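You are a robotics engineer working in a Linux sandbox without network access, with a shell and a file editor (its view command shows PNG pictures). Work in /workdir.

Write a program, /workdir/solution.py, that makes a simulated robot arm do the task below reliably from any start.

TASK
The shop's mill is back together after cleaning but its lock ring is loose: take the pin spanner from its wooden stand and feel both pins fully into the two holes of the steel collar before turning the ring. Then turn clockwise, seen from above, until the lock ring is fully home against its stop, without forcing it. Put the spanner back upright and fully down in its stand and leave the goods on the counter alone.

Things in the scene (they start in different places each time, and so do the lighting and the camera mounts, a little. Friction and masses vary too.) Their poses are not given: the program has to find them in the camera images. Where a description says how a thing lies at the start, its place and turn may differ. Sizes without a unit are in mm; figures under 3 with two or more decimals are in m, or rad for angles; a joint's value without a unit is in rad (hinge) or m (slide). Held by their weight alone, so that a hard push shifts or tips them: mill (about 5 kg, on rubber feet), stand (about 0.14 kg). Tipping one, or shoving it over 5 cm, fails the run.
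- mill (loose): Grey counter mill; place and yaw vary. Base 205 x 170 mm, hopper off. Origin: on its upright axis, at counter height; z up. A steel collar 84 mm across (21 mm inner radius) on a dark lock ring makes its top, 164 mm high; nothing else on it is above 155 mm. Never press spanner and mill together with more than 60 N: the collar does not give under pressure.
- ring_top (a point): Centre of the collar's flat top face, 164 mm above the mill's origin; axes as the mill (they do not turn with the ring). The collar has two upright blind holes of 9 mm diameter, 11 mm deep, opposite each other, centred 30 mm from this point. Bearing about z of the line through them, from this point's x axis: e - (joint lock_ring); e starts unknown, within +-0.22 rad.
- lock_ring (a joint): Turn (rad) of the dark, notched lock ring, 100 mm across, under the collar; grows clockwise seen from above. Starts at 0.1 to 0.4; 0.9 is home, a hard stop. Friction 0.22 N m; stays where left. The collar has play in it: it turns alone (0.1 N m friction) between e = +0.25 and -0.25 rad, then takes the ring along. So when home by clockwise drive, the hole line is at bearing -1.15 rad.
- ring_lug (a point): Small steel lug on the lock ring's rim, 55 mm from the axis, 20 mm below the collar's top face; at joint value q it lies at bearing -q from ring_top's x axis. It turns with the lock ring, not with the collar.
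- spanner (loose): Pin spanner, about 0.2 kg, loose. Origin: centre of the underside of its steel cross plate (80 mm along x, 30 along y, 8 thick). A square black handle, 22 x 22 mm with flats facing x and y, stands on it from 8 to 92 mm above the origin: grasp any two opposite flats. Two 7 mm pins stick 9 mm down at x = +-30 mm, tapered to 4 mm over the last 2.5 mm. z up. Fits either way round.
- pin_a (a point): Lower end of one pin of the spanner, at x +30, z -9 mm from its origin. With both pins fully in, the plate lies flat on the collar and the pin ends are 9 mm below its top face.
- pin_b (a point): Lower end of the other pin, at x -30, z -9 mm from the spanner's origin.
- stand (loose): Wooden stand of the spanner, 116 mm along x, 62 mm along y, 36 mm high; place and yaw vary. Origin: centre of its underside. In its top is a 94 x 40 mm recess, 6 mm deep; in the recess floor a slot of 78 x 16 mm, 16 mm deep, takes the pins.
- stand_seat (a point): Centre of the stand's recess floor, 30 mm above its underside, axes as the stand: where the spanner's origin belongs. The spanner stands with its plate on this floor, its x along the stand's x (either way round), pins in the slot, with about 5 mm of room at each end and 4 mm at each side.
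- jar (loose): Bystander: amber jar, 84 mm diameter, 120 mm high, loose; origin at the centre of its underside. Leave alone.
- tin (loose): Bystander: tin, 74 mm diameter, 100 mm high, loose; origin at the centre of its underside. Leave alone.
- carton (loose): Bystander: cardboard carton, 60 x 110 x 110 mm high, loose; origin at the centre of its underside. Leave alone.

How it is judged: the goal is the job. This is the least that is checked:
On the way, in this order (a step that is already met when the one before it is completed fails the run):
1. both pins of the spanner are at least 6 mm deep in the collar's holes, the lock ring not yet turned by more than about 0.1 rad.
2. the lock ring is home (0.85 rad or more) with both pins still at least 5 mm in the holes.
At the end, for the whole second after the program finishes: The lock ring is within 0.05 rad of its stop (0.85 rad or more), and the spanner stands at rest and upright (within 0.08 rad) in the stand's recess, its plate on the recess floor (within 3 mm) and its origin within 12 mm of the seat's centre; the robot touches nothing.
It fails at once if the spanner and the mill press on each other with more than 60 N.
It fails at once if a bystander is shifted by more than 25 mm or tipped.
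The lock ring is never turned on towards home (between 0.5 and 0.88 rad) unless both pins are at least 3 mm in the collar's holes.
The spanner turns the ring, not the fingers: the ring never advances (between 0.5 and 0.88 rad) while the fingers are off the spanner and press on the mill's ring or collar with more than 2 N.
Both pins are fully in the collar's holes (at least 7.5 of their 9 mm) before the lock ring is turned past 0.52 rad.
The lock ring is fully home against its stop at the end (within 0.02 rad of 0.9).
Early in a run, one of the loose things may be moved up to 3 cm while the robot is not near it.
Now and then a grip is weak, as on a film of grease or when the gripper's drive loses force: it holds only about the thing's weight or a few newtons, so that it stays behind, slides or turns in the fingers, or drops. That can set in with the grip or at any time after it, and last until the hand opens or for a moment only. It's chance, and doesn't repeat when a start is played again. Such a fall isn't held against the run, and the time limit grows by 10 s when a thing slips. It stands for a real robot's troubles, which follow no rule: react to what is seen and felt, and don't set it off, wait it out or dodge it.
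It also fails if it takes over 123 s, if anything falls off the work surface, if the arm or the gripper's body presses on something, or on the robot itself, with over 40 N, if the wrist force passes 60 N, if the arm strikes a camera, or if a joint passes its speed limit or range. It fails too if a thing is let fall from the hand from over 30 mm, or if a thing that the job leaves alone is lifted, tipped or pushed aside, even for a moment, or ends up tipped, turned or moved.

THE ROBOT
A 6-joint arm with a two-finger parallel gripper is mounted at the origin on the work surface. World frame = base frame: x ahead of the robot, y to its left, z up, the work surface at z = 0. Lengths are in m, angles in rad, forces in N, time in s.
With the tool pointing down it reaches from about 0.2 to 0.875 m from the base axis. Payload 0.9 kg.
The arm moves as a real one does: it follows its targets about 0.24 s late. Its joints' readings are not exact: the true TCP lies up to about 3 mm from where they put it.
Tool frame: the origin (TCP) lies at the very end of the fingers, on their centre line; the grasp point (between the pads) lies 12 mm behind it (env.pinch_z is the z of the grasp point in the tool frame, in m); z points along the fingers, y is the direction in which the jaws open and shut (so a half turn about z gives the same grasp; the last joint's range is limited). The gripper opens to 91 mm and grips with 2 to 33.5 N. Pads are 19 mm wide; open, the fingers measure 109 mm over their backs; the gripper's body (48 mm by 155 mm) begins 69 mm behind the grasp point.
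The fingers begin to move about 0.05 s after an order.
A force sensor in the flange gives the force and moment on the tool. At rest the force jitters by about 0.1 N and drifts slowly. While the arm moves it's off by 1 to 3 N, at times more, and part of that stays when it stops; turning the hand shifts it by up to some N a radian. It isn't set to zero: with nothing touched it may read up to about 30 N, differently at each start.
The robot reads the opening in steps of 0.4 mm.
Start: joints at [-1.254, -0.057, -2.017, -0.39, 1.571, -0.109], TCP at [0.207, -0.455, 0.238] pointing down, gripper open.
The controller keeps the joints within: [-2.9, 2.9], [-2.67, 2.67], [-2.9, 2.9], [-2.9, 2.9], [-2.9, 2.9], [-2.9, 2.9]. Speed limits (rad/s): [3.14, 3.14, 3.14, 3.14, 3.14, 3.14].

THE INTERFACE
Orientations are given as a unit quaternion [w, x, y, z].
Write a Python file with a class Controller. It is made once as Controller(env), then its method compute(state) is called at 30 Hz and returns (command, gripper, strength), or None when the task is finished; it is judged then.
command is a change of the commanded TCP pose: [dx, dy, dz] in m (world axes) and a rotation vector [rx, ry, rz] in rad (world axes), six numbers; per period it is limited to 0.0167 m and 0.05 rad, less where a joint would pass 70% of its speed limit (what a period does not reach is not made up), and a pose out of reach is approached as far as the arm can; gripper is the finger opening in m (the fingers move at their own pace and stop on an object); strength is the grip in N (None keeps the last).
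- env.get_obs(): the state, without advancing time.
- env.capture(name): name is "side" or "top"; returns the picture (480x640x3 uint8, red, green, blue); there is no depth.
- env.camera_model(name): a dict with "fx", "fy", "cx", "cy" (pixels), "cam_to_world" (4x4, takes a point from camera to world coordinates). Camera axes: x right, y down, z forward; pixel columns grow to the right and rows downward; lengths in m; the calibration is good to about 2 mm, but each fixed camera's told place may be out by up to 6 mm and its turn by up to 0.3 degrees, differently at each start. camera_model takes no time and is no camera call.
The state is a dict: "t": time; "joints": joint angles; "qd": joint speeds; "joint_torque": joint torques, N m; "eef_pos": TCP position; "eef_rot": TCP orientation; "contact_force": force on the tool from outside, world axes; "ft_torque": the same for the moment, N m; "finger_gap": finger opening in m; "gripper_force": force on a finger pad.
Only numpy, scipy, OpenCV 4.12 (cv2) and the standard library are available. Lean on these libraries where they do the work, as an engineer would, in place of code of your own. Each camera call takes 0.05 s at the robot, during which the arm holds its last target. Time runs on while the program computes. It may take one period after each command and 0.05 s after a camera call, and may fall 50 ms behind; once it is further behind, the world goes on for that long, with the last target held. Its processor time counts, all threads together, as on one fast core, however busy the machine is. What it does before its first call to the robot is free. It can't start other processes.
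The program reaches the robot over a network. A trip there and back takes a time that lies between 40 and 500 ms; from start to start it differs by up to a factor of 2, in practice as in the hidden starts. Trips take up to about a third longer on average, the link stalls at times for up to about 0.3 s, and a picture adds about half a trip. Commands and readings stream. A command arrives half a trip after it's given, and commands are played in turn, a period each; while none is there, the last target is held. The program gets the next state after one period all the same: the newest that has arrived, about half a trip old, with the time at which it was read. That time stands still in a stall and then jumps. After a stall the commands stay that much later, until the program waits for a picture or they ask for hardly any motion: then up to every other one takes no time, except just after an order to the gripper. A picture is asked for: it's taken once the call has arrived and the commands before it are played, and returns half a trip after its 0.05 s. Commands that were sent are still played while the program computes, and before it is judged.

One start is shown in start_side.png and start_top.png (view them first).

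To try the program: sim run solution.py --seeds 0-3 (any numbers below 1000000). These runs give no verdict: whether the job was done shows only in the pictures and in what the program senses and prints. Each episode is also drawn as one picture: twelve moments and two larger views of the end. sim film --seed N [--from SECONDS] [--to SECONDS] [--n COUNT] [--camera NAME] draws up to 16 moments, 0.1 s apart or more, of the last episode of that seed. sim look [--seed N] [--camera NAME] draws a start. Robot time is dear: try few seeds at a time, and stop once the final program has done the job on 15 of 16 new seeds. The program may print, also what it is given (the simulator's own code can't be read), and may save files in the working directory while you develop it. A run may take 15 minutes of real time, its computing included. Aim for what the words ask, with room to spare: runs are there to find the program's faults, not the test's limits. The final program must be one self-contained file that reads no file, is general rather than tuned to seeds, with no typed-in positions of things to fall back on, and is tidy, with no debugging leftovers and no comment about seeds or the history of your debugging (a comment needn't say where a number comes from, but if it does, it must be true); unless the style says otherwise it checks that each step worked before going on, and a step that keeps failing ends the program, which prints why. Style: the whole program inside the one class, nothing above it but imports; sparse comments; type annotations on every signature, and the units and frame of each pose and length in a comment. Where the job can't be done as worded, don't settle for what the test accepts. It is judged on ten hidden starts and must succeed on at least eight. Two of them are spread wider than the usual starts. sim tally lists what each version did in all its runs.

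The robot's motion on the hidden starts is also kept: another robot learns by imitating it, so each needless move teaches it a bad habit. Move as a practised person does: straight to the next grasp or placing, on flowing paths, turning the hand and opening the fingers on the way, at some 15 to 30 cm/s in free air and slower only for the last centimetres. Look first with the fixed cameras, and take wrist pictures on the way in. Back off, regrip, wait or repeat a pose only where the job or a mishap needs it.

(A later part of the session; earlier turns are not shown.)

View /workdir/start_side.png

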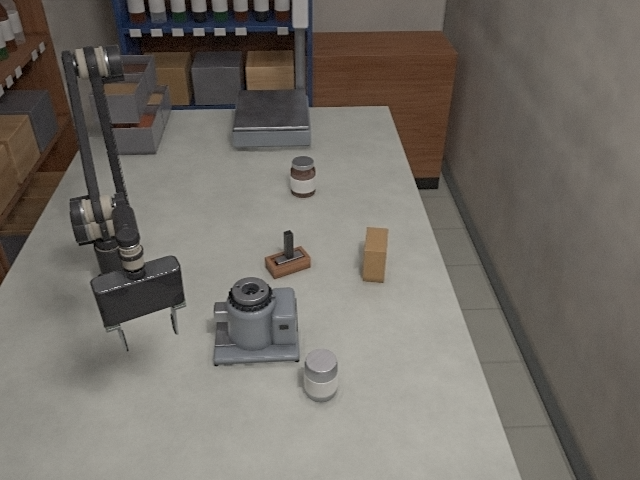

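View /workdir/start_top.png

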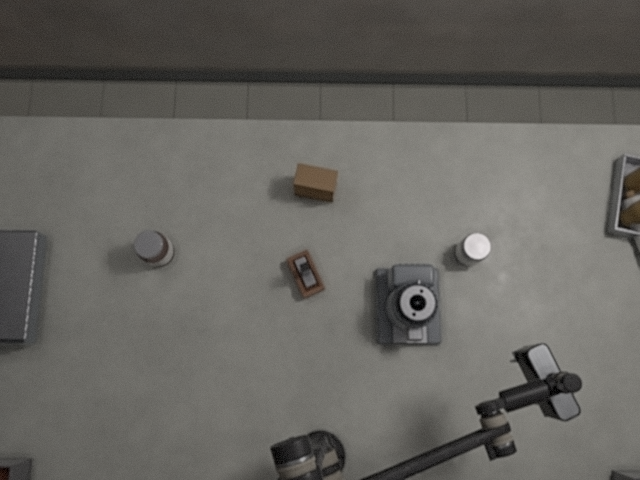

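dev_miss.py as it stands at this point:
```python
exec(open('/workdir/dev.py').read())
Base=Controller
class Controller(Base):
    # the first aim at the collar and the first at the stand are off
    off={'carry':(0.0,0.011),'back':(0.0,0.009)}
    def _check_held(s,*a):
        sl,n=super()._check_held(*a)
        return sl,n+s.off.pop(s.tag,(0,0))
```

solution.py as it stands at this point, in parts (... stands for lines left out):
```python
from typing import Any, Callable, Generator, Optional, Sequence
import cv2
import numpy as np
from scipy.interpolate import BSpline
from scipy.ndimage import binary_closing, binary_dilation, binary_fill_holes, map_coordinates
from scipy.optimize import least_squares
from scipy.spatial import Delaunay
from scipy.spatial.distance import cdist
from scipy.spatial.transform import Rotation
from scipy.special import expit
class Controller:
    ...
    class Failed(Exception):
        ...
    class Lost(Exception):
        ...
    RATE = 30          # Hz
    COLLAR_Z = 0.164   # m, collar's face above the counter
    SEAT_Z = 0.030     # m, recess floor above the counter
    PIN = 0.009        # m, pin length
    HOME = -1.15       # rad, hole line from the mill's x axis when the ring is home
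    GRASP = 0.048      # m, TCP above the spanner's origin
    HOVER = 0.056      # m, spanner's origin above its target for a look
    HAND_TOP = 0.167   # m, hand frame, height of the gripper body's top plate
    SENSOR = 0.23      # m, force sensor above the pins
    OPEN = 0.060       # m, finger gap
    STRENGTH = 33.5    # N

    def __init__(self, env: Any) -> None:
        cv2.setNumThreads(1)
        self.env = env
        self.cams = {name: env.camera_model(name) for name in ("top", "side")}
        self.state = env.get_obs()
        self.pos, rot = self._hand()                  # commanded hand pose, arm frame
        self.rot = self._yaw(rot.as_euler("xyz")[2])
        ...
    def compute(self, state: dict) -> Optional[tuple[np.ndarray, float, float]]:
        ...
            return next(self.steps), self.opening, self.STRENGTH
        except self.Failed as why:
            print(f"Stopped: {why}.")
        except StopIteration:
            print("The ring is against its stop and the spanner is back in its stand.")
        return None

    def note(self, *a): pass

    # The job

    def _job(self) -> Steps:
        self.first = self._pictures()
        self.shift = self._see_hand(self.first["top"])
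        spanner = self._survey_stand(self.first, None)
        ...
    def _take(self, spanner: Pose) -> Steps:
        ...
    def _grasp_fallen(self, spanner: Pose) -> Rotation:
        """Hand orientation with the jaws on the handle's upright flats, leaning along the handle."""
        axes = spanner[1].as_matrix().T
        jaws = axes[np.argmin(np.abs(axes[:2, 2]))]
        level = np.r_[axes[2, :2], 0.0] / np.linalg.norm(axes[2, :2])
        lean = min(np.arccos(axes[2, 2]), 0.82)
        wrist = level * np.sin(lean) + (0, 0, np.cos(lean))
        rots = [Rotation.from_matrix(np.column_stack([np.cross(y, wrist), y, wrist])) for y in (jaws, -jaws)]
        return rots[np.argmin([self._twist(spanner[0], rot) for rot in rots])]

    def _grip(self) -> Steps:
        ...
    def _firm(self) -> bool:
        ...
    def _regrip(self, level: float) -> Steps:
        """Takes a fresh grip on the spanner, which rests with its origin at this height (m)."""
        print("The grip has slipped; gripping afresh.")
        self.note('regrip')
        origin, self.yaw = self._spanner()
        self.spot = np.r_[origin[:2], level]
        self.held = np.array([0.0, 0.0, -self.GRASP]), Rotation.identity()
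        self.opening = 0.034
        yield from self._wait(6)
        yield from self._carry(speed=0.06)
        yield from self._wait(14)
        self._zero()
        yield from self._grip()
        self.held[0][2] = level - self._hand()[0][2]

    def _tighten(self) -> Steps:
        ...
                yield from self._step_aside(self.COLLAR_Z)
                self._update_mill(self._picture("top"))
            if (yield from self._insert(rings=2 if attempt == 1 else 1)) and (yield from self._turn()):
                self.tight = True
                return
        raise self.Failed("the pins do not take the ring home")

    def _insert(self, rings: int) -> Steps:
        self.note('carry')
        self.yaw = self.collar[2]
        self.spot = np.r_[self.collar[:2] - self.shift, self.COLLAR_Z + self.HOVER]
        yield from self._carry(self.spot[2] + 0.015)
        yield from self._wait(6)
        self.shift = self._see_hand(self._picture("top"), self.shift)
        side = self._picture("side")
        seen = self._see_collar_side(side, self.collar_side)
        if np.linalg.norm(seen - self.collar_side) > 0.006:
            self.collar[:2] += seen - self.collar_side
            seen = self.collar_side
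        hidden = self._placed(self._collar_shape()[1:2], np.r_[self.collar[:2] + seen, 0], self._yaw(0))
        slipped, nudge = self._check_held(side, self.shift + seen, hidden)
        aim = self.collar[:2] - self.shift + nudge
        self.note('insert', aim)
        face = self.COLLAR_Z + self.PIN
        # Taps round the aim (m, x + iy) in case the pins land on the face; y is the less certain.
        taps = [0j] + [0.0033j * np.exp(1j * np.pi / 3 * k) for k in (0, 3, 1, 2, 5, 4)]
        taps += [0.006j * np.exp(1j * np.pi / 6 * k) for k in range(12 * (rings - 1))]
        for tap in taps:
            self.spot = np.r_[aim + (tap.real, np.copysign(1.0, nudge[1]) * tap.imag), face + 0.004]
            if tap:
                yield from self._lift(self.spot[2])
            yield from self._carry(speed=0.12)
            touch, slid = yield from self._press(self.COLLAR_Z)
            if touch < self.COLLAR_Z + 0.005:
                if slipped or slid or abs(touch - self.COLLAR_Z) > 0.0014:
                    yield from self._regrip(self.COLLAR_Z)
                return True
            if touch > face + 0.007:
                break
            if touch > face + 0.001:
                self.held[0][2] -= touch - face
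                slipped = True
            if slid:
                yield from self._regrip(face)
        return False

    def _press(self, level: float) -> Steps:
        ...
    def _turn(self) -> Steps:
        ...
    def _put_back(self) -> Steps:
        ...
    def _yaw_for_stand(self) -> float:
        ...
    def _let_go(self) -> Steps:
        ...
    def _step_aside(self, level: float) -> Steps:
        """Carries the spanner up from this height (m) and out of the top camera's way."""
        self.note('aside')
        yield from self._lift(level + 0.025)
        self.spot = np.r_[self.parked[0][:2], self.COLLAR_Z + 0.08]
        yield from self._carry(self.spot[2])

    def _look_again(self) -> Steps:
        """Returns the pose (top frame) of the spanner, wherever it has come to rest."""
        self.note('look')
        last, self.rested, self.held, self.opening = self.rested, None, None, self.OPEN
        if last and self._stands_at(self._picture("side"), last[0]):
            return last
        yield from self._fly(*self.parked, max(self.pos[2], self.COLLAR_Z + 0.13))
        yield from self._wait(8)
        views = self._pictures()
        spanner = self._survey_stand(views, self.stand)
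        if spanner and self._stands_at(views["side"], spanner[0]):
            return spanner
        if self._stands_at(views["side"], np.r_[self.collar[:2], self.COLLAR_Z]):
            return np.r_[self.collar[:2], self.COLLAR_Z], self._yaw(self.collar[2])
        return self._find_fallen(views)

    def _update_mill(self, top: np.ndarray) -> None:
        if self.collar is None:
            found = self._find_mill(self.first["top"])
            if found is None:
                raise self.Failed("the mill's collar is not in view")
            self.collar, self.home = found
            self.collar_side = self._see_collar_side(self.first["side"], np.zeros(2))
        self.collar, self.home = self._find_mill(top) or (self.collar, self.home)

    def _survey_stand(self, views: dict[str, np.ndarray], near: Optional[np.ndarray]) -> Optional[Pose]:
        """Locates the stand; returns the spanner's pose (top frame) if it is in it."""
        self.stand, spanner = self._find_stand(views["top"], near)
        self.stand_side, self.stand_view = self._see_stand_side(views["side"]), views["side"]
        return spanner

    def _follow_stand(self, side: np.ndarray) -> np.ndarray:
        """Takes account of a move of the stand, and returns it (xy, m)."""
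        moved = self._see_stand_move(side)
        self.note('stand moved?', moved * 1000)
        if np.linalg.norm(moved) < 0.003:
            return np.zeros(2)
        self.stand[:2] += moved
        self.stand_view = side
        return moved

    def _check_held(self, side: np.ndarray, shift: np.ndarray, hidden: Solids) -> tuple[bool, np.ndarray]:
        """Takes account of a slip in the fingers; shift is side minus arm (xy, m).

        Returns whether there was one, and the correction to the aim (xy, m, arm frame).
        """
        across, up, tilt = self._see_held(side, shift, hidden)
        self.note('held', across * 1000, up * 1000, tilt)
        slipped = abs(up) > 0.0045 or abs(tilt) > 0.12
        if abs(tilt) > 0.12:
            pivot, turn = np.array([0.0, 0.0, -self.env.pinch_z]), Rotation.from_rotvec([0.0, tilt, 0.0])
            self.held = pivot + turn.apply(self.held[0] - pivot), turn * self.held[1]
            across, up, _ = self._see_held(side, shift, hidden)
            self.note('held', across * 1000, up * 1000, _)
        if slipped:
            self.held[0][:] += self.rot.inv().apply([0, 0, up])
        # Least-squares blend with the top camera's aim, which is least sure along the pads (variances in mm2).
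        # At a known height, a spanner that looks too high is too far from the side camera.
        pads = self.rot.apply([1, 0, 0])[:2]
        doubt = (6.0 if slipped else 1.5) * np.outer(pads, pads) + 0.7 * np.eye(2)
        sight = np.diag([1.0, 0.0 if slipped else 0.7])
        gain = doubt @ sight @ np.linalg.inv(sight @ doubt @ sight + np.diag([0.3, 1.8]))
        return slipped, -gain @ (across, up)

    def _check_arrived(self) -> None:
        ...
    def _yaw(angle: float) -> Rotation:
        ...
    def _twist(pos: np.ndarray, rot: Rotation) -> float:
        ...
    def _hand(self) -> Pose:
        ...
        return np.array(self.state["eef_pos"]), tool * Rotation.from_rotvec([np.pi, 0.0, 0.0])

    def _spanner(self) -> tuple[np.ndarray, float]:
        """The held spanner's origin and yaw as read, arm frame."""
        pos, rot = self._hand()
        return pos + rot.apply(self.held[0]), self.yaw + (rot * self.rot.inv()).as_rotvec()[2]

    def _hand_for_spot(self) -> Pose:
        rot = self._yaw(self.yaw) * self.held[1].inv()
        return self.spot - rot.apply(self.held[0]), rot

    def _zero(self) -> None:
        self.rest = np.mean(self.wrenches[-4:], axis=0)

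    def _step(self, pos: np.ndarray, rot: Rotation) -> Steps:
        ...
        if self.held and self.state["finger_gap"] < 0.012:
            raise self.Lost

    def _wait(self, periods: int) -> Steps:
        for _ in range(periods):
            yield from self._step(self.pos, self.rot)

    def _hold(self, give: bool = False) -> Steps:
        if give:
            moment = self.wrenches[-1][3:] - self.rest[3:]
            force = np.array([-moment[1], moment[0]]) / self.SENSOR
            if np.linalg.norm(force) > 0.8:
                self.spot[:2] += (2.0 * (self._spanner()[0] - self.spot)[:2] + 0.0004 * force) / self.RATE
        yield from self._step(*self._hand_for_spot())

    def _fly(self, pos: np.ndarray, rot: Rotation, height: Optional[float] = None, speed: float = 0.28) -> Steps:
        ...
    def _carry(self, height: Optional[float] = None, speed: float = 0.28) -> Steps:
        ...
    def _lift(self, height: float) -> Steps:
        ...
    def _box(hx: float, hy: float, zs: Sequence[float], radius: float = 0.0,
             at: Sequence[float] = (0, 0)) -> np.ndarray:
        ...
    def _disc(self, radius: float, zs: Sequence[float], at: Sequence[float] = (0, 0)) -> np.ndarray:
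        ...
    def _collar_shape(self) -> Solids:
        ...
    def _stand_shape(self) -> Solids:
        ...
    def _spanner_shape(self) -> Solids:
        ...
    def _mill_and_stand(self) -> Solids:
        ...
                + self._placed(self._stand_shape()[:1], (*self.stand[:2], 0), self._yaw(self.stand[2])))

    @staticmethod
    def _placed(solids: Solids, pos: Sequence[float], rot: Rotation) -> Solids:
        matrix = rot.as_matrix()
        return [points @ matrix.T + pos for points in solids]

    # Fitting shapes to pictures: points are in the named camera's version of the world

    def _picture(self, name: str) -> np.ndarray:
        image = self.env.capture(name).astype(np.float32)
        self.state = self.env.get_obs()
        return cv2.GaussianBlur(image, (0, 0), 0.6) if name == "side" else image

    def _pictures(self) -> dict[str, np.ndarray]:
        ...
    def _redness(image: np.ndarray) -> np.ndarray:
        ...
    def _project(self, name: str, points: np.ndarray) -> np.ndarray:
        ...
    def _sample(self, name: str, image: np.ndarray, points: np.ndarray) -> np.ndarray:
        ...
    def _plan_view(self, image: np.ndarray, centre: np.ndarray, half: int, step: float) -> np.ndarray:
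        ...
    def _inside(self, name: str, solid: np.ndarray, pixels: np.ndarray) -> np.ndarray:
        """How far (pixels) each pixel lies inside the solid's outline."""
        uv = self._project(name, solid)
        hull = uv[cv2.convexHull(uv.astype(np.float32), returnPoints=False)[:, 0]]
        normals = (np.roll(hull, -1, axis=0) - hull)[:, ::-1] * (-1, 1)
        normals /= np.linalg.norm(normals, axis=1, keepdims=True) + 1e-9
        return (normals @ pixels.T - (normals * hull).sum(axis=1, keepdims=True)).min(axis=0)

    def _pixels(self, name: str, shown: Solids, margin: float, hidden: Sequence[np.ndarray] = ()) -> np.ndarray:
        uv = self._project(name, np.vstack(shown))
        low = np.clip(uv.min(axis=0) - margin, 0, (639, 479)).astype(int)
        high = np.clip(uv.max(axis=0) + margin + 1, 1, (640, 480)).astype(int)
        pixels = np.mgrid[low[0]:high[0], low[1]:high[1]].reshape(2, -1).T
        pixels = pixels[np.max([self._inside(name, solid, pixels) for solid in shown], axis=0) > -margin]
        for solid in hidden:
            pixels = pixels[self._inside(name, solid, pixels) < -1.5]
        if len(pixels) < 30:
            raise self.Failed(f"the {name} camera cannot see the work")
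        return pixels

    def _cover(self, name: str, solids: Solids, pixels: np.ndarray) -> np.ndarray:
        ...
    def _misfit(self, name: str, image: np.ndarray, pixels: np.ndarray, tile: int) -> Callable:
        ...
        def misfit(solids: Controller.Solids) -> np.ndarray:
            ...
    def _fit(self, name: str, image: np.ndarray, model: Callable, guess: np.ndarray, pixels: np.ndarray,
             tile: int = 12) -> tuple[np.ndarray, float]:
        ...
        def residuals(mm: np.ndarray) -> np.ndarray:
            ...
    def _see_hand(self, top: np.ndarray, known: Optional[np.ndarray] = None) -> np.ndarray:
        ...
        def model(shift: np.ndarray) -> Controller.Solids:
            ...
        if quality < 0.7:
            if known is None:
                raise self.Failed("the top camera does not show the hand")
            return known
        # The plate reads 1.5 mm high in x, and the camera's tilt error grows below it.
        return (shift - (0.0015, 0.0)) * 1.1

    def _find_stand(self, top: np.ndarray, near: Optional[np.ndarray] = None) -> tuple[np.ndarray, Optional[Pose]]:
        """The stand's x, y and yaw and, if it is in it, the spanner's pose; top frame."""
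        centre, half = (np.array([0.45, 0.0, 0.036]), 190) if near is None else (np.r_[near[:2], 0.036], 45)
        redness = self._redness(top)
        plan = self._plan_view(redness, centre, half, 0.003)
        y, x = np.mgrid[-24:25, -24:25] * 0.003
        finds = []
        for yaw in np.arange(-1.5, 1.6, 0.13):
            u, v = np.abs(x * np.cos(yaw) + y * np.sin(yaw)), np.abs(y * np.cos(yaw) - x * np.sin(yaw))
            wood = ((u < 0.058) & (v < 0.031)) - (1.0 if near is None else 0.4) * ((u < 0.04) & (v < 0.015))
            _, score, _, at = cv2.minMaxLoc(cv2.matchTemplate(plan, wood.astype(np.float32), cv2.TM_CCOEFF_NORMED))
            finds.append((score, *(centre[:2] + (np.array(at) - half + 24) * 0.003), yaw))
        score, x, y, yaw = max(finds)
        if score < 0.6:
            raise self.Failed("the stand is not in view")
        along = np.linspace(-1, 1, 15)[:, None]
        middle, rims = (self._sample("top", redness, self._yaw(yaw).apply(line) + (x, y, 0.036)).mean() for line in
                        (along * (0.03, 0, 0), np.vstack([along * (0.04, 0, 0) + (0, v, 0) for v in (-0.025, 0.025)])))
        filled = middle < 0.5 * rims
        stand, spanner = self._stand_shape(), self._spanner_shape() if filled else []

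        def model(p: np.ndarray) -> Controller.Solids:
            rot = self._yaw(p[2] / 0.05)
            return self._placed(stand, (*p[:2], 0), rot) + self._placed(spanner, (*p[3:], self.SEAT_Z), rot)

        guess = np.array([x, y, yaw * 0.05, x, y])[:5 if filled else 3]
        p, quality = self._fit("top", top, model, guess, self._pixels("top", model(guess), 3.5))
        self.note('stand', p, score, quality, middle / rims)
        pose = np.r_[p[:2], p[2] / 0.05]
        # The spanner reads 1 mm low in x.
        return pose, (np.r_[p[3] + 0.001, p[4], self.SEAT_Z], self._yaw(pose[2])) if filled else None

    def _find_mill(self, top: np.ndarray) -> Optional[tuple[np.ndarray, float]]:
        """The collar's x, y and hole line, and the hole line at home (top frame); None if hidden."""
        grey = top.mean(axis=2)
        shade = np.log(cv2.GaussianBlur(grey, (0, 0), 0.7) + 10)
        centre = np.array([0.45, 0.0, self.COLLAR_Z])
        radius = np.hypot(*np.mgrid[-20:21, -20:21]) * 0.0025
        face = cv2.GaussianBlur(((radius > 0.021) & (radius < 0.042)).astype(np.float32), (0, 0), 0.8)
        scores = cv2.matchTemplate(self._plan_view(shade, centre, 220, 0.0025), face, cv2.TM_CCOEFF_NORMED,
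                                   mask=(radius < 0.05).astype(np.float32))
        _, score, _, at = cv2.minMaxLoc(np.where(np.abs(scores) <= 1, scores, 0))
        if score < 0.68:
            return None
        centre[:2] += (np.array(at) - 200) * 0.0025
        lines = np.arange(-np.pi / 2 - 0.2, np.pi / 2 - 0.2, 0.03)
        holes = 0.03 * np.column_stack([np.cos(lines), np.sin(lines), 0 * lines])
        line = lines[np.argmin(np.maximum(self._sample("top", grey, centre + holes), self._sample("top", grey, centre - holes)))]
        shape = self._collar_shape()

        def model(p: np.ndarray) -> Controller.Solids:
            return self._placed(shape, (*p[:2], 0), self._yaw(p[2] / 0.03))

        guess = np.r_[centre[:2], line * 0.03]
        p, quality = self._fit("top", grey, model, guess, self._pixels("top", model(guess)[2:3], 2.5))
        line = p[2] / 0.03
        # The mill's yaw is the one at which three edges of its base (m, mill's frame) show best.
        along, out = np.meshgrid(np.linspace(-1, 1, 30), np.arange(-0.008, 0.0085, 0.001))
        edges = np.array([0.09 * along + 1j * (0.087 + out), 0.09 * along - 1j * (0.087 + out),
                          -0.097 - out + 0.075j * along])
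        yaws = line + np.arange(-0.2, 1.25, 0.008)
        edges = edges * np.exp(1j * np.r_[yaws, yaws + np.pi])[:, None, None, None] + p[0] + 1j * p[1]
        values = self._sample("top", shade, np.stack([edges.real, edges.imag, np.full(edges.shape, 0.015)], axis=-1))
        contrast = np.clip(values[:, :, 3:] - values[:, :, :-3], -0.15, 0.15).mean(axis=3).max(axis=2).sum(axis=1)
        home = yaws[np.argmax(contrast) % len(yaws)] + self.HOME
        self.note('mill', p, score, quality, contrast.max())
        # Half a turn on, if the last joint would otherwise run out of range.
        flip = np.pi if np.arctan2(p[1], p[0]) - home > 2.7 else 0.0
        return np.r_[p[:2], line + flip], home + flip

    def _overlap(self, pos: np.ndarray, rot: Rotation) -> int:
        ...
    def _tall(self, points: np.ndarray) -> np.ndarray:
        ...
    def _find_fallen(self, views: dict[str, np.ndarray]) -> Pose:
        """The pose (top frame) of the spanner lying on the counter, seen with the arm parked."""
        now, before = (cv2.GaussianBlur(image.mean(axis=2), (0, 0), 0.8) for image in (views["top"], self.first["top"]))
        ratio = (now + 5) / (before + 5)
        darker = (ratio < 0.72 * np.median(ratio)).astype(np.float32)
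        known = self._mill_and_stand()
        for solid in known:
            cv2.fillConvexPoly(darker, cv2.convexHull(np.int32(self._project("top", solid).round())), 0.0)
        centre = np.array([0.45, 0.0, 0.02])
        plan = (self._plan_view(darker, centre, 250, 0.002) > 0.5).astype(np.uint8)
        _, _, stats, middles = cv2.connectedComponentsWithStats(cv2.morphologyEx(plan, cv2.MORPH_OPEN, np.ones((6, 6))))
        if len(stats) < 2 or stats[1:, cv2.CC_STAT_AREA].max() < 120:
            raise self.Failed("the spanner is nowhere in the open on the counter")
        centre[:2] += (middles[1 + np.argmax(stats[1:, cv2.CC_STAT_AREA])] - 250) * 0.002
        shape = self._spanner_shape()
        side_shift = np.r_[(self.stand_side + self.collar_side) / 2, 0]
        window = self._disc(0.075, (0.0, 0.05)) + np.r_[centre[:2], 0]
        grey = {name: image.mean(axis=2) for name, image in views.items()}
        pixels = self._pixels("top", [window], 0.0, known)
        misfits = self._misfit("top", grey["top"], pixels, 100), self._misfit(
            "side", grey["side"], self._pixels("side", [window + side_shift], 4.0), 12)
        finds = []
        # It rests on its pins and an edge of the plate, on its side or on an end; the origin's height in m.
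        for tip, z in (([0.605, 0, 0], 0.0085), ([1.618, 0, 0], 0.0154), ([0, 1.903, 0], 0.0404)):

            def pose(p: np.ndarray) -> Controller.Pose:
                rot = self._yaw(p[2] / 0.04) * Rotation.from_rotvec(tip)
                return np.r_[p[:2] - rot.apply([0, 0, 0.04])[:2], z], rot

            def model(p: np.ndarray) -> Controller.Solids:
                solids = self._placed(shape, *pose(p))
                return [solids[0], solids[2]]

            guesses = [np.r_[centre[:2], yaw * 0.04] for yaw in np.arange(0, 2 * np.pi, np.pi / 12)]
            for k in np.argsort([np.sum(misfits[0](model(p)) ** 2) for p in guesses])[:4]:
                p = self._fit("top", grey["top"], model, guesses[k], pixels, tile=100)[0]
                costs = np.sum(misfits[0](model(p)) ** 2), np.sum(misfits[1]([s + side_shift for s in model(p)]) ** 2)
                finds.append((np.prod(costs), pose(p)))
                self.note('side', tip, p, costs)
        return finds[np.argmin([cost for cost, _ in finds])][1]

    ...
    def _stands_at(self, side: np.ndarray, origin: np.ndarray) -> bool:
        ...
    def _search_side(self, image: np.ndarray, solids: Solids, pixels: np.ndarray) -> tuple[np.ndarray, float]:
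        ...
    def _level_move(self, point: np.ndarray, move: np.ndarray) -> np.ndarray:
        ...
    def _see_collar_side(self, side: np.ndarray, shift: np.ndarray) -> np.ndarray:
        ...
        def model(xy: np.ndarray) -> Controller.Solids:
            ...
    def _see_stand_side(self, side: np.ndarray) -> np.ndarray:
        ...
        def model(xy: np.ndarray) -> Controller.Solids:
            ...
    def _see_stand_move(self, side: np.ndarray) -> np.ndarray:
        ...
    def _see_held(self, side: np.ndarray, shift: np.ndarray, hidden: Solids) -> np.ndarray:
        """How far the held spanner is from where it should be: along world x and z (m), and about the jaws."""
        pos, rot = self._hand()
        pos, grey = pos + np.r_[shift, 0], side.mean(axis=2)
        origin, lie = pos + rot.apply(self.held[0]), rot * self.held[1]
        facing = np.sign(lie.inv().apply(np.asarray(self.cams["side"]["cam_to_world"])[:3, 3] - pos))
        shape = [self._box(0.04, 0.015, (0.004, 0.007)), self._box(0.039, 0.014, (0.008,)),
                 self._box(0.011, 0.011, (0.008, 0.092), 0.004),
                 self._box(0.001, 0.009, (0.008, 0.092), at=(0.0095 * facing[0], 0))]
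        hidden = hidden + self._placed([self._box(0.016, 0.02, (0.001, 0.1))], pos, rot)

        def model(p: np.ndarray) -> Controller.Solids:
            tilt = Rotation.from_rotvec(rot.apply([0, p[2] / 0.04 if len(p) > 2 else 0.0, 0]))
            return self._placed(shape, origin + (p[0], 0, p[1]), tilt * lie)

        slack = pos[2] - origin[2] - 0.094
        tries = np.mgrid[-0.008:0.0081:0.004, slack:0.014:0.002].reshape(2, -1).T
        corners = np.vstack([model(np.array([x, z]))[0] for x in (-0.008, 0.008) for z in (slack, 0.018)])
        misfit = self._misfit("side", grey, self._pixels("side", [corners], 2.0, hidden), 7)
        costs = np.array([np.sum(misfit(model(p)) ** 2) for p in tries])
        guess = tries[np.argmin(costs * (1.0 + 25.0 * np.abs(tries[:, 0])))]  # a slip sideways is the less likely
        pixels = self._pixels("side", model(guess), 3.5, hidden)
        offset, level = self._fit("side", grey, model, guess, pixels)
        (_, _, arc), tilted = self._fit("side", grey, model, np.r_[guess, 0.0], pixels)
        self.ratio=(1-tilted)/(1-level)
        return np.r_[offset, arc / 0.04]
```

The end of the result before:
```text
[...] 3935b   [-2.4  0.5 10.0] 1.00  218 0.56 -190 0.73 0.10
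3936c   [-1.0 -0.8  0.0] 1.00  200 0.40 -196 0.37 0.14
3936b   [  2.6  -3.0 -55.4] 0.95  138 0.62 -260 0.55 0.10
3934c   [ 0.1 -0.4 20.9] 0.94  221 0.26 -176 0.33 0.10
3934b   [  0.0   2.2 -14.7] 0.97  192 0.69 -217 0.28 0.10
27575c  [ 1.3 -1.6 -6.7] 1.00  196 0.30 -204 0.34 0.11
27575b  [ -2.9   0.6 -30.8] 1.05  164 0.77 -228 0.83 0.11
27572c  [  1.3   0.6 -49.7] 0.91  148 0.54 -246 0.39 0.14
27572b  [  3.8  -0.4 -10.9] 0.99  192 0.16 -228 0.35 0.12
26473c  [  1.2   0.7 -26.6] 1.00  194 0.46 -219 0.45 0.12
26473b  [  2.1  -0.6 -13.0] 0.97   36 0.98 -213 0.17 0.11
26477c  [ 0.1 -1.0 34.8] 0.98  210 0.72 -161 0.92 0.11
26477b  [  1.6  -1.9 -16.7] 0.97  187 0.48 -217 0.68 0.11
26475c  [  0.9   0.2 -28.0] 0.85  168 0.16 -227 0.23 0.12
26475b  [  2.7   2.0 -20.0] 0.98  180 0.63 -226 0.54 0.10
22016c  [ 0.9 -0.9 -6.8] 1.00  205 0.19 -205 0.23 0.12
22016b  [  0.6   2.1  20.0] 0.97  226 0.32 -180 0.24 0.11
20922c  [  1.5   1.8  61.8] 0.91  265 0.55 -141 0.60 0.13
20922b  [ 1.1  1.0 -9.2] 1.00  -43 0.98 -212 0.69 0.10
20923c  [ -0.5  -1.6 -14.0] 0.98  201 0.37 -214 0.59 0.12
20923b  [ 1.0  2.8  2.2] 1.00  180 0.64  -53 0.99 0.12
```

```bash
cd /workdir && python3 - <<'E'
s=open('solution.py').read()
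def rep(a,b):
    global s
    assert s.count(a)==1,(a,s.count(a)); s=s.replace(a,b)
rep('''        self.ratio=(1-tilted)/(1-level)
        return np.r_[offset, arc / 0.04]
''','''        return np.r_[offset, arc / 0.04 if abs(arc) > 0.004 and 1 - tilted < 0.75 * (1 - level) else 0.0]
''')
rep('''        slipped = abs(up) > 0.0045 or abs(tilt) > 0.12
        if abs(tilt) > 0.12:
            pivot, turn = np.array([0.0, 0.0, -self.env.pinch_z]),''','''        slipped = abs(up) > 0.0045 or tilt != 0.0
        if tilt:
            pivot, turn = np.array([0.0, 0.0, abs(self.env.pinch_z)]),''')
open('solution.py','w').write(s)
E
cat > dev_tilt.py <<'E'
exec(open('/workdir/dev.py').read())
Base=Controller
R=_ns['Rotation']
class Controller(Base):
    # grasps with a leaning hand but believes it upright, which looks like a turn in the fingers
    lean=0.2
    def _fly(s,pos,rot,*a,**k):
        if s.tag=='grasp' and s.lean:
            T=R.from_rotvec([0,s.lean,0]); pad=np.r_[0,0,.012]; pos=pos+rot.apply(pad-T.apply(pad)); rot=rot*T; s.lean=0
        yield from super()._fly(pos,rot,*a,**k)
E
sed -i "s/off={.*/off={'carry':(0.0,0.005),'back':(0.0,0.009)}/" dev_miss.py
sim run dev_tilt.py --seeds 28; sim run dev_miss.py --seeds 27
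```

```text
seed 28: ran (28.59 s, 2.04 s of it while the program computed)
  peaks (forces smoothed over 0.04 s; joint_speed as a share of its limit): {'wrist_N': 8.87, 'joint_speed': 0.48}
  printed:
    0.7 take
    4.2 stand moved? [ 0. -0.]
    4.2 grasp
    6.4 carry
    10.0 held 6.9476 0.5732 -0.2033
    10.0 held 2.2579 -1.9254 0.0
    10.0 insert [0.6077 0.2683]
    13.5 pressed -1.2534 0.1345 4.5985 14
    The grip has slipped; gripping afresh.
    13.5 regrip
    15.0 turn -1.5693
    18.3 stop -0.0508
    18.5 back
    22.5 stand moved? [-0.5292  0.8069]
    22.5 stand moved? [-0.0478  0.0553]
    22.5 held -2.8484 3.5041 0.0
    23.8 place
    26.0 pressed -0.4942 0.108 7.9611 11
    The ring is against its stop and the spanner is back in its stand.
    pid 22387
seed 28 drawn, picture: /workdir/pics/film_61_28.png
1 run
seed 27: ran (51.69 s, 1.53 s of it while the program computed)
  peaks (forces smoothed over 0.04 s; joint_speed as a share of its limit): {'wrist_N': 13.81, 'joint_speed': 0.26}
  printed:
    0.8 take
    5.8 stand moved? [0.0199 1.1451]
    5.8 grasp
    8.1 carry
    12.6 held -0.8583 -1.7186 0.0
    12.6 insert [ 0.6254 -0.2527]
    14.6 pressed 9.436 0.0851 3.9926 0
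    16.7 pressed 9.4495 0.1325 5.4955 0
    18.8 pressed 9.4367 0.1243 4.347 0
    20.8 pressed 9.4503 0.0975 3.9112 0
    24.8 pressed 0.7898 0.1875 3.5556 18
    24.8 turn -1.305
    28.8 stop -0.0713
    29.0 back
    33.3 stand moved? [0.0199 1.1451]
    33.3 stand moved? [-0.7563  0.0515]
    33.3 held -1.0336 -1.3819 0.0
    34.1 place
    35.3 pressed 8.8653 0.1328 6.684 0
    35.3 aside
    45.8 stand moved? [ 0.6213 -0.0288]
    45.8 stand moved? [-0.2352 -0.0213]
    45.8 held -1.2506 -1.094 0.0
    46.7 place
    49.0 pressed 0.0331 0.0319 8.426 12
    The ring is against its stop and the spanner is back in its stand.
    pid 23273
seed 27 drawn, picture: /workdir/pics/film_62_27.png
1 run
```

```bash
cd /workdir && python3 - <<'E'
import re
s=open('solution.py').read()
s=s.replace('''        if spanner and self._stands_at(views["side"], spanner[0]):
''','''        if spanner:
''')
open('noted.py','w').write(s)
s=s.replace("    def note(self, *a): pass\n\n","")
s=re.sub(r"^ *self\.note\(.*\)\n","",s,flags=re.M)
def rep(a,b,n=1):
    global s
    assert s.count(a)==n,(a,s.count(a)); s=s.replace(a,b)
rep('''        p, quality = self._fit("top", top, model, guess, self._pixels("top", model(guess), 3.5))
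''','''        p = self._fit("top", top, model, guess, self._pixels("top", model(guess), 3.5))[0]
''')
rep('''        p, quality = self._fit("top", grey, model, guess, self._pixels("top", model(guess)[2:3], 2.5))
''','''        p = self._fit("top", grey, model, guess, self._pixels("top", model(guess)[2:3], 2.5))[0]
''')
rep('''    STRENGTH = 33.5    # N
''','''    STRENGTH = 33.5    # N
    AHEAD = 0.45       # m, top frame, x of the middle of the searched part of the counter
''')
rep("np.array([0.45, 0.0,","np.array([self.AHEAD, 0.0,",3)
rep('''        centre, half = (np.array([self.AHEAD, 0.0, 0.036]), 190) if near is None else (np.r_[near[:2], 0.036], 45)
''','''        centre, half = (np.r_[self.AHEAD, 0.0, 0.036], 190) if near is None else (np.r_[near[:2], 0.036], 45)
''')
rep('''    def _find_stand(self, top: np.ndarray, near: Optional[np.ndarray] = None) -> tuple[np.ndarray, Optional[Pose]]:
        """The stand's x, y and yaw and, if it is in it, the spanner's pose; top frame."""''','''    def _find_stand(self, top: np.ndarray, near: Optional[np.ndarray]) -> tuple[np.ndarray, Optional[Pose]]:
        """The stand's x, y (m) and yaw and, if it is in it, the spanner's pose; these and near in the top frame."""''')
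rep('''        line = lines[np.argmin(np.maximum(self._sample("top", grey, centre + holes), self._sample("top", grey, centre - holes)))]
''','''        line = lines[np.argmin(self._sample("top", grey, centre + np.array([holes, -holes])).max(axis=0))]
''')
rep('''        middle, rims = (self._sample("top", redness, self._yaw(yaw).apply(line) + (x, y, 0.036)).mean() for line in
                        (along * (0.03, 0, 0), np.vstack([along * (0.04, 0, 0) + (0, v, 0) for v in (-0.025, 0.025)])))
''','''        strips = along * (0.03, 0, 0), np.vstack([along * (0.04, 0, 0) + (0, v, 0) for v in (-0.025, 0.025)])
        middle, rims = (self._sample("top", redness, self._yaw(yaw).apply(strip) + (x, y, 0.036)).mean()
                        for strip in strips)
''')
rep('''        misfits = self._misfit("top", grey["top"], pixels, 100), self._misfit(
            "side", grey["side"], self._pixels("side", [window + side_shift], 4.0), 12)
''','''        from_top = self._misfit("top", grey["top"], pixels, 100)
        from_side = self._misfit("side", grey["side"], self._pixels("side", [window + side_shift], 4.0), 12)
''')
rep('''            for k in np.argsort([np.sum(misfits[0](model(p)) ** 2) for p in guesses])[:4]:''','''            for k in np.argsort([np.linalg.norm(from_top(model(p))) for p in guesses])[:4]:''')
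rep('''                costs = np.sum(misfits[0](model(p)) ** 2), np.sum(misfits[1]([s + side_shift for s in model(p)]) ** 2)
                finds.append((np.prod(costs), pose(p)))
''','''                cost = np.linalg.norm(from_top(model(p))) * np.linalg.norm(from_side([s + side_shift for s in model(p)]))
                finds.append((cost, pose(p)))
''')
rep('''                cost = np.linalg.norm(from_top(model(p))) * np.linalg.norm(from_side([s + side_shift for s in model(p)]))
                finds.append((cost, pose(p)))
''','''                shifted = [solid + side_shift for solid in model(p)]
                finds.append((np.linalg.norm(from_top(model(p))) * np.linalg.norm(from_side(shifted)), pose(p)))
''')
rep('''    def _insert(self, rings: int) -> Steps:
''','''    def _insert(self, rings: int) -> Steps:
        """Feels the pins into the holes; tells whether the plate has come down on the collar."""
''')
rep("        face = self.COLLAR_Z + self.PIN\n","        face = self.COLLAR_Z + self.PIN  # m, arm frame, the origin's height with the pins on the face\n")
rep('''"""Takes a fresh grip on the spanner, which rests with its origin at this height (m)."""''','''"""Takes a fresh grip on the spanner, which rests with its origin at this height (m, arm frame)."""''')
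rep('''"""Carries the spanner up from this height (m) and out of the top camera's way."""''','''"""Carries the spanner up from this height (m, arm frame) and out of the top camera's way."""''')
rep('''"""Hand orientation with the jaws on the handle's upright flats, leaning along the handle."""''','''"""Hand orientation for a spanner lying at this pose (top frame), leaning along its handle."""''')
rep('''    def _hand_for_spot(self) -> Pose:
''','''    def _hand_for_spot(self) -> Pose:
        """The hand pose (arm frame) that puts the spanner at self.spot and self.yaw."""
''')
rep('''    def _hold(self, give: bool = False) -> Steps:
''','''    def _hold(self, give: bool = False) -> Steps:
        """One period with the spanner at self.spot, which may give way to a sideways force on the pins."""
''')
rep('''    def _update_mill(self, top: np.ndarray) -> None:
''','''    def _update_mill(self, top: np.ndarray) -> None:
        """Locates the mill anew, as it may have been moved since the first pictures."""
''')
rep('''"""Locates the stand; returns the spanner's pose (top frame) if it is in it."""''','''"""Locates the stand; returns the spanner's pose if it is in it. That pose and near: top frame."""''')
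rep('''"""Takes account of a move of the stand, and returns it (xy, m)."""''','''"""Takes account of a move of the stand, and returns it (xy, m, top frame)."""''')
rep('''"""The collar's x, y and hole line, and''','''"""The collar's x, y (m) and hole line, and''')
rep('''"""How far the held spanner is from where it should be: along world x and z (m), and about the jaws."""''','''"""How far the held spanner is out of place: along x and z (m, side frame) and about the hand's y.

        shift is side minus arm (xy, m); the hidden solids (side frame) are left out of the fit.
        """''')
rep('''    def _pixels(self, name: str, shown: Solids, margin: float, hidden: Sequence[np.ndarray] = ()) -> np.ndarray:
''','''    def _pixels(self, name: str, shown: Solids, margin: float, hidden: Sequence[np.ndarray] = ()) -> np.ndarray:
        """The pixels within margin (pixels) of the shown solids and clear of the hidden ones."""
''')
rep("    # Fitting shapes to pictures: points are in the named camera's version of the world","    # Fitting shapes to pictures: points are in m, in the named camera's frame (top or side)")
open('solution.py','w').write(s)
E
awk 'length>120{print FILENAME":"FNR": "length}' solution.py; python3 -m pyflakes solution.py 2>&1 | head; python3 - <<'E'
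import ast
t=ast.parse(open('/workdir/solution.py').read())
print([type(n).__name__ for n in t.body])
for n in ast.walk(t):
    if isinstance(n,ast.Lambda): print('lambda',n.lineno)
    if isinstance(n,ast.FunctionDef):
        if n.returns is None or any(a.annotation is None and a.arg!='self' for a in n.args.args): print('unannotated',n.name)
E
sed -i "s#/workdir/solution.py#/workdir/noted.py#" dev.py; sed -n 1,330p solution.py
```

```text
['ImportFrom', 'Import', 'Import', 'ImportFrom', 'ImportFrom', 'ImportFrom', 'ImportFrom', 'ImportFrom', 'ImportFrom', 'ImportFrom', 'ClassDef']
from typing import Any, Callable, Generator, Optional, Sequence

import cv2
import numpy as np
from scipy.interpolate import BSpline
from scipy.ndimage import binary_closing, binary_dilation, binary_fill_holes, map_coordinates
from scipy.optimize import least_squares
from scipy.spatial import Delaunay
from scipy.spatial.distance import cdist
from scipy.spatial.transform import Rotation
from scipy.special import expit


class Controller:
    """Tightens the mill's lock ring with the pin spanner and puts the spanner back.

    Lengths are in m and angles in rad unless noted. The frames:
      arm    the world as the joint readings give it;
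      top    the world as the top camera sees it: arm + self.shift;
      side   the world as the side camera sees it: top + a shift measured at each target;
      hand   origin at the TCP, y along the jaws' travel, z from the fingertips to the wrist.
    """

    Steps = Generator[np.ndarray, None, Any]  # yields one command per period
    Pose = tuple[np.ndarray, Rotation]        # position (m) and orientation, in the frame stated
    Solids = list[np.ndarray]                 # corners (m) of convex solids, listed back to front

    class Failed(Exception):
        pass

    class Lost(Exception):
        pass

    RATE = 30          # Hz
    COLLAR_Z = 0.164   # m, collar's face above the counter
    SEAT_Z = 0.030     # m, recess floor above the counter
    PIN = 0.009        # m, pin length
    HOME = -1.15       # rad, hole line from the mill's x axis when the ring is home
    GRASP = 0.048      # m, TCP above the spanner's origin
    HOVER = 0.056      # m, spanner's origin above its target for a look
    HAND_TOP = 0.167   # m, hand frame, height of the gripper body's top plate
    SENSOR = 0.23      # m, force sensor above the pins
    OPEN = 0.060       # m, finger gap
    STRENGTH = 33.5    # N
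    AHEAD = 0.45       # m, top frame, x of the middle of the searched part of the counter

    def __init__(self, env: Any) -> None:
        cv2.setNumThreads(1)
        self.env = env
        self.cams = {name: env.camera_model(name) for name in ("top", "side")}
        self.state = env.get_obs()
        self.pos, rot = self._hand()                  # commanded hand pose, arm frame
        self.rot = self._yaw(rot.as_euler("xyz")[2])
        self.parked = self.pos, self.rot              # arm frame, clear of both cameras' views
        self.opening = self.state["finger_gap"]
        self.held = None                              # spanner's pose, hand frame
        self.spot, self.yaw = np.zeros(3), 0.0        # commanded spanner origin and yaw, arm frame
        self.wrenches = []                            # N and N m, world axes
        self.rest = np.zeros(6)                       # the wrench with nothing touched
        self.rested = None                            # where the spanner last stood, top frame
        self.first = {}                               # both cameras' first pictures
        self.shift = np.zeros(2)                      # top minus arm at the hand (xy, m)
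        self.stand = None                             # x, y (m) and yaw, top frame
        self.stand_view = None                        # a side picture with the stand there
        self.stand_shift = np.zeros(2)                # top minus arm at the stand (xy, m)
        self.stand_side = np.zeros(2)                 # side minus top at the stand (xy, m)
        self.collar = None                            # x, y (m) and hole line, top frame
        self.collar_side = np.zeros(2)                # side minus top at the collar (xy, m)
        self.home = 0.0                               # hole line with the ring home, top frame
        self.tight = False
        self.steps = self._job()

    def compute(self, state: dict) -> Optional[tuple[np.ndarray, float, float]]:
        self.state = state
        self.wrenches.append(np.r_[state["contact_force"], state["ft_torque"]])
        try:
            return next(self.steps), self.opening, self.STRENGTH
        except self.Failed as why:
            print(f"Stopped: {why}.")
        except StopIteration:
            print("The ring is against its stop and the spanner is back in its stand.")
        return None

    # The job

    def _job(self) -> Steps:
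        self.first = self._pictures()
        self.shift = self._see_hand(self.first["top"])
        spanner = self._survey_stand(self.first, None)
        if spanner is None:
            raise self.Failed("the spanner is not in its stand")
        for _ in range(6):
            try:
                upright = yield from self._take(spanner)
                if upright and not self.tight:
                    yield from self._tighten()
                yield from self._put_back()
                if self.tight:
                    return
            except self.Lost:
                print("The spanner is out of the fingers; looking for it.")
            spanner = yield from self._look_again()
        raise self.Failed("the spanner keeps getting away")

    def _take(self, spanner: Pose) -> Steps:
        """Grasps the spanner (top frame); tells whether the hand is in line with its handle."""
        origin, lie = spanner
        upright = lie.as_matrix()[2, 2] > 0.98
        in_stand = upright and origin[2] < 2 * self.SEAT_Z
        rot = lie if upright else self._grasp_fallen(spanner)
        grasp = origin + lie.apply([0, 0, self.GRASP])
        if not upright and self._overlap(grasp, rot) > 3:
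            raise self.Failed("the spanner lies too close to other things to be picked up safely")
        back = np.array([0.0, 0.0, 0.06])
        self.opening = self.OPEN
        height = min(self.parked[0][2], grasp[2] + back[2] + 1.5 * np.linalg.norm((grasp - self.pos)[:2]))
        yield from self._fly(grasp + back - np.r_[self.shift, 0], rot, height)
        side = self._picture("side")
        top = self._picture("top")
        self._check_arrived()
        self.pos = self._hand()[0]
        if upright:
            self.shift = self._see_hand(top, self.shift)
        if in_stand:
            origin[:2] += self._follow_stand(side)
            grasp[:2] = origin[:2]
            self.stand_shift = self.shift
        yield from self._fly(grasp - np.r_[self.shift, 0], rot, speed=0.15)
        yield from self._wait(5)
        self.opening = 0.0
        yield from self._wait(2)
        if in_stand and not self.tight:
            self._update_mill(self._picture("top"))
        yield from self._grip()
        self.rested = spanner if upright else None
        self.held = rot.inv().apply(origin - np.r_[grasp[:2], self._hand()[0][2]]), rot.inv() * lie
        return upright

    def _grasp_fallen(self, spanner: Pose) -> Rotation:
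        """Hand orientation for a spanner lying at this pose (top frame), leaning along its handle."""
        axes = spanner[1].as_matrix().T
        jaws = axes[np.argmin(np.abs(axes[:2, 2]))]
        level = np.r_[axes[2, :2], 0.0] / np.linalg.norm(axes[2, :2])
        lean = min(np.arccos(axes[2, 2]), 0.82)
        wrist = level * np.sin(lean) + (0, 0, np.cos(lean))
        rots = [Rotation.from_matrix(np.column_stack([np.cross(y, wrist), y, wrist])) for y in (jaws, -jaws)]
        return rots[np.argmin([self._twist(spanner[0], rot) for rot in rots])]

    def _grip(self) -> Steps:
        for _ in range(3):
            self.opening, squeezed = 0.0, 0
            for _ in range(2 * self.RATE):
                if self.state["finger_gap"] < 0.012:
                    raise self.Lost
                if self._firm():
                    return
                squeezed += self.state["gripper_force"] > 1.0
                if squeezed > 14:
                    break
                yield from self._wait(1)
            self.opening = 0.034
            yield from self._wait(12)
        raise self.Failed("the fingers get no firm grip")

    def _firm(self) -> bool:
        return self.state["gripper_force"] > 0.7 * self.STRENGTH and self.state["finger_gap"] < 0.0238

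    def _regrip(self, level: float) -> Steps:
        """Takes a fresh grip on the spanner, which rests with its origin at this height (m, arm frame)."""
        print("The grip has slipped; gripping afresh.")
        origin, self.yaw = self._spanner()
        self.spot = np.r_[origin[:2], level]
        self.held = np.array([0.0, 0.0, -self.GRASP]), Rotation.identity()
        self.opening = 0.034
        yield from self._wait(6)
        yield from self._carry(speed=0.06)
        yield from self._wait(14)
        self._zero()
        yield from self._grip()
        self.held[0][2] = level - self._hand()[0][2]

    def _tighten(self) -> Steps:
        for attempt in range(3):
            if attempt:
                yield from self._step_aside(self.COLLAR_Z)
                self._update_mill(self._picture("top"))
            if (yield from self._insert(rings=2 if attempt == 1 else 1)) and (yield from self._turn()):
                self.tight = True
                return
        raise self.Failed("the pins do not take the ring home")

    def _insert(self, rings: int) -> Steps:
        """Feels the pins into the holes; tells whether the plate has come down on the collar."""
        self.yaw = self.collar[2]
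        self.spot = np.r_[self.collar[:2] - self.shift, self.COLLAR_Z + self.HOVER]
        yield from self._carry(self.spot[2] + 0.015)
        yield from self._wait(6)
        self.shift = self._see_hand(self._picture("top"), self.shift)
        side = self._picture("side")
        seen = self._see_collar_side(side, self.collar_side)
        if np.linalg.norm(seen - self.collar_side) > 0.006:
            self.collar[:2] += seen - self.collar_side
            seen = self.collar_side
        hidden = self._placed(self._collar_shape()[1:2], np.r_[self.collar[:2] + seen, 0], self._yaw(0))
        slipped, nudge = self._check_held(side, self.shift + seen, hidden)
        aim = self.collar[:2] - self.shift + nudge
        face = self.COLLAR_Z + self.PIN  # m, arm frame, the origin's height with the pins on the face
        # Taps round the aim (m, x + iy) in case the pins land on the face; y is the less certain.
        taps = [0j] + [0.0033j * np.exp(1j * np.pi / 3 * k) for k in (0, 3, 1, 2, 5, 4)]
        taps += [0.006j * np.exp(1j * np.pi / 6 * k) for k in range(12 * (rings - 1))]
        for tap in taps:
            self.spot = np.r_[aim + (tap.real, np.copysign(1.0, nudge[1]) * tap.imag), face + 0.004]
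            if tap:
                yield from self._lift(self.spot[2])
            yield from self._carry(speed=0.12)
            touch, slid = yield from self._press(self.COLLAR_Z)
            if touch < self.COLLAR_Z + 0.005:
                if slipped or slid or abs(touch - self.COLLAR_Z) > 0.0014:
                    yield from self._regrip(self.COLLAR_Z)
                return True
            if touch > face + 0.007:
                break
            if touch > face + 0.001:
                self.held[0][2] -= touch - face
                slipped = True
            if slid:
                yield from self._regrip(face)
        return False

    def _press(self, level: float) -> Steps:
        """Feels down towards a seat at this height (m, arm frame), yielding sideways.

        Returns the height at which the spanner came to bear (inf if it did not), and whether the grip gave way.
        """
        slide = self.rot.apply(self.held[0])[2] + self.GRASP
        slide = -slide if slide < -0.003 else 0.0
        start, bottom = self.spot[2], level - 0.003 - slide
        heights, touch, waited, deeper = [], None, 0, 0
        while waited < 45 and len(heights) < 10 * self.RATE:
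            heights.append(self._spanner()[0][2])
            if heights[-1] > start + 0.002:
                self._zero()
            load = np.mean(self.wrenches[-2:], axis=0)[2] - self.rest[2]
            touch = None if load < 1.8 else touch or heights[-1]
            if touch is None and heights[-1] < bottom + 0.001 and deeper < 2:
                bottom, waited, deeper = bottom - 0.003, 0, deeper + 1
            stalled = (load > 3.0 and len(heights) > 8 and heights[-9] - heights[-1] < 0.0003
                       and self.spot[2] < heights[-1] - 0.001)
            if stalled and not level + 0.002 < heights[-1] < level + self.PIN - 0.0003:
                break
            waited += stalled or self.spot[2] <= bottom
            floor = max(bottom, heights[-1] - 0.004) if load > 3.0 else bottom
            self.spot[2] = min(self.spot[2], max(self.spot[2] - 0.008 / self.RATE, floor))
            yield from self._hold(give=True)
        if touch is None:
            return np.inf, False
        gave = touch - heights[-1] > 0.001 or load < 3.0 or not self._firm()
        if touch < level - 0.004:  # it has slid less than the picture suggested
            less = slide if abs(touch + slide - level - self.PIN) < 0.002 else level - touch
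            self.held[0][:] += self.rot.inv().apply([0, 0, less])
            self.spot[2] += less
            return touch + less, True
        return touch, gave

    def _turn(self) -> Steps:
        """Turns clockwise, slowing where the stop is expected; tells whether the stop was felt."""
        for _ in range(4):
            self.spot[2] = self._spanner()[0][2] - 0.0003
            yaws, speed = [], 0.0
            while self._firm():
                # If the fingers slide down the handle they stay there, so as not to draw the pins out.
                self.held[0][2] += max(self.spot[2] - 0.0003 - self._spanner()[0][2], 0.0)
                speed = min(speed + 0.05, 0.6, 0.05 + 3.5 * max(self.yaw - self.home + 0.015, 0.0))  # rad/s
                self.yaw -= speed / self.RATE
                yield from self._hold(give=True)
                yaws.append(self._spanner()[1])
                torques = np.array(self.wrenches[-len(yaws):])[:, 5] - self.rest[5]
                recent = torques[np.abs(np.array(yaws) - yaws[-1] - 0.07) < 0.055]
                running = np.median(recent) if yaws[0] - yaws[-1] > 0.2 and len(recent) else 0.28
                near = yaws[-1] < self.home + 0.15
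                if np.mean(torques[-2:]) - running > (0.12 if near else 0.45):
                    self.collar[2] = yaws[-1] + 0.03
                    self.rested = np.r_[self.collar[:2], self.COLLAR_Z], self._yaw(self.collar[2])
                    for self.yaw in np.linspace(self.yaw, self.collar[2], 6):
                        yield from self._hold()
                    return near
                if yaws[-1] < self.home - 0.2:
                    return False
            yield from self._regrip(self.COLLAR_Z)
        return False

    def _put_back(self) -> Steps:
        for attempt in range(3):
            if attempt:
                yield from self._step_aside(self.SEAT_Z)
                self._survey_stand(self._pictures(), self.stand)
            self.spot = np.r_[self.stand[:2] - self.stand_shift, self.SEAT_Z + self.HOVER]
            self.yaw = self._yaw_for_stand()
            yield from self._carry(self.COLLAR_Z + 0.08)
            yield from self._wait(12)
            side = self._picture("side")
            self._check_arrived()
            self._follow_stand(side)
            seen = self._see_stand_side(side)
            hidden = self._placed(self._stand_shape()[:1], np.r_[self.stand[:2] + seen, 0], self._yaw(self.stand[2]))
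            _, nudge = self._check_held(side, self.stand_shift + seen, hidden)
            self.spot = np.r_[self.stand[:2] - self.stand_shift + nudge, self.SEAT_Z + 0.012]
            yield from self._carry(speed=0.1)
            touch, _ = yield from self._press(self.SEAT_Z)
            if touch < self.SEAT_Z + 0.005:
                yield from self._let_go()
                return
        raise self.Failed("the spanner does not go down into its stand")

    def _yaw_for_stand(self) -> float:
        """The way round that suits the last joint and keeps a leaning hand clear of other things."""
        options = []
        for yaw in (self.stand[2], self.stand[2] + np.pi):
            rot = self._yaw(yaw) * self.held[1].inv()
            pos = np.r_[self.stand[:2], self.SEAT_Z] - rot.apply(self.held[0])
            leaning = rot.as_matrix()[2, 2] < 0.98
            options.append((self._overlap(pos, rot) if leaning else 0, self._twist(pos, rot), yaw))
        return min(options)[2]

    def _let_go(self) -> Steps:
        self.held, self.rested, self.opening = None, None, self.OPEN
        for _ in range(2 * self.RATE):
            yield from self._step(np.r_[self.pos[:2], min(self.pos[2] + 0.0004, self._hand()[0][2])], self.rot)
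            if self.state["finger_gap"] > 0.023:
                return (yield from self._fly(self.pos + self.rot.apply([0, 0, 0.08]), self.rot, speed=0.2))
```

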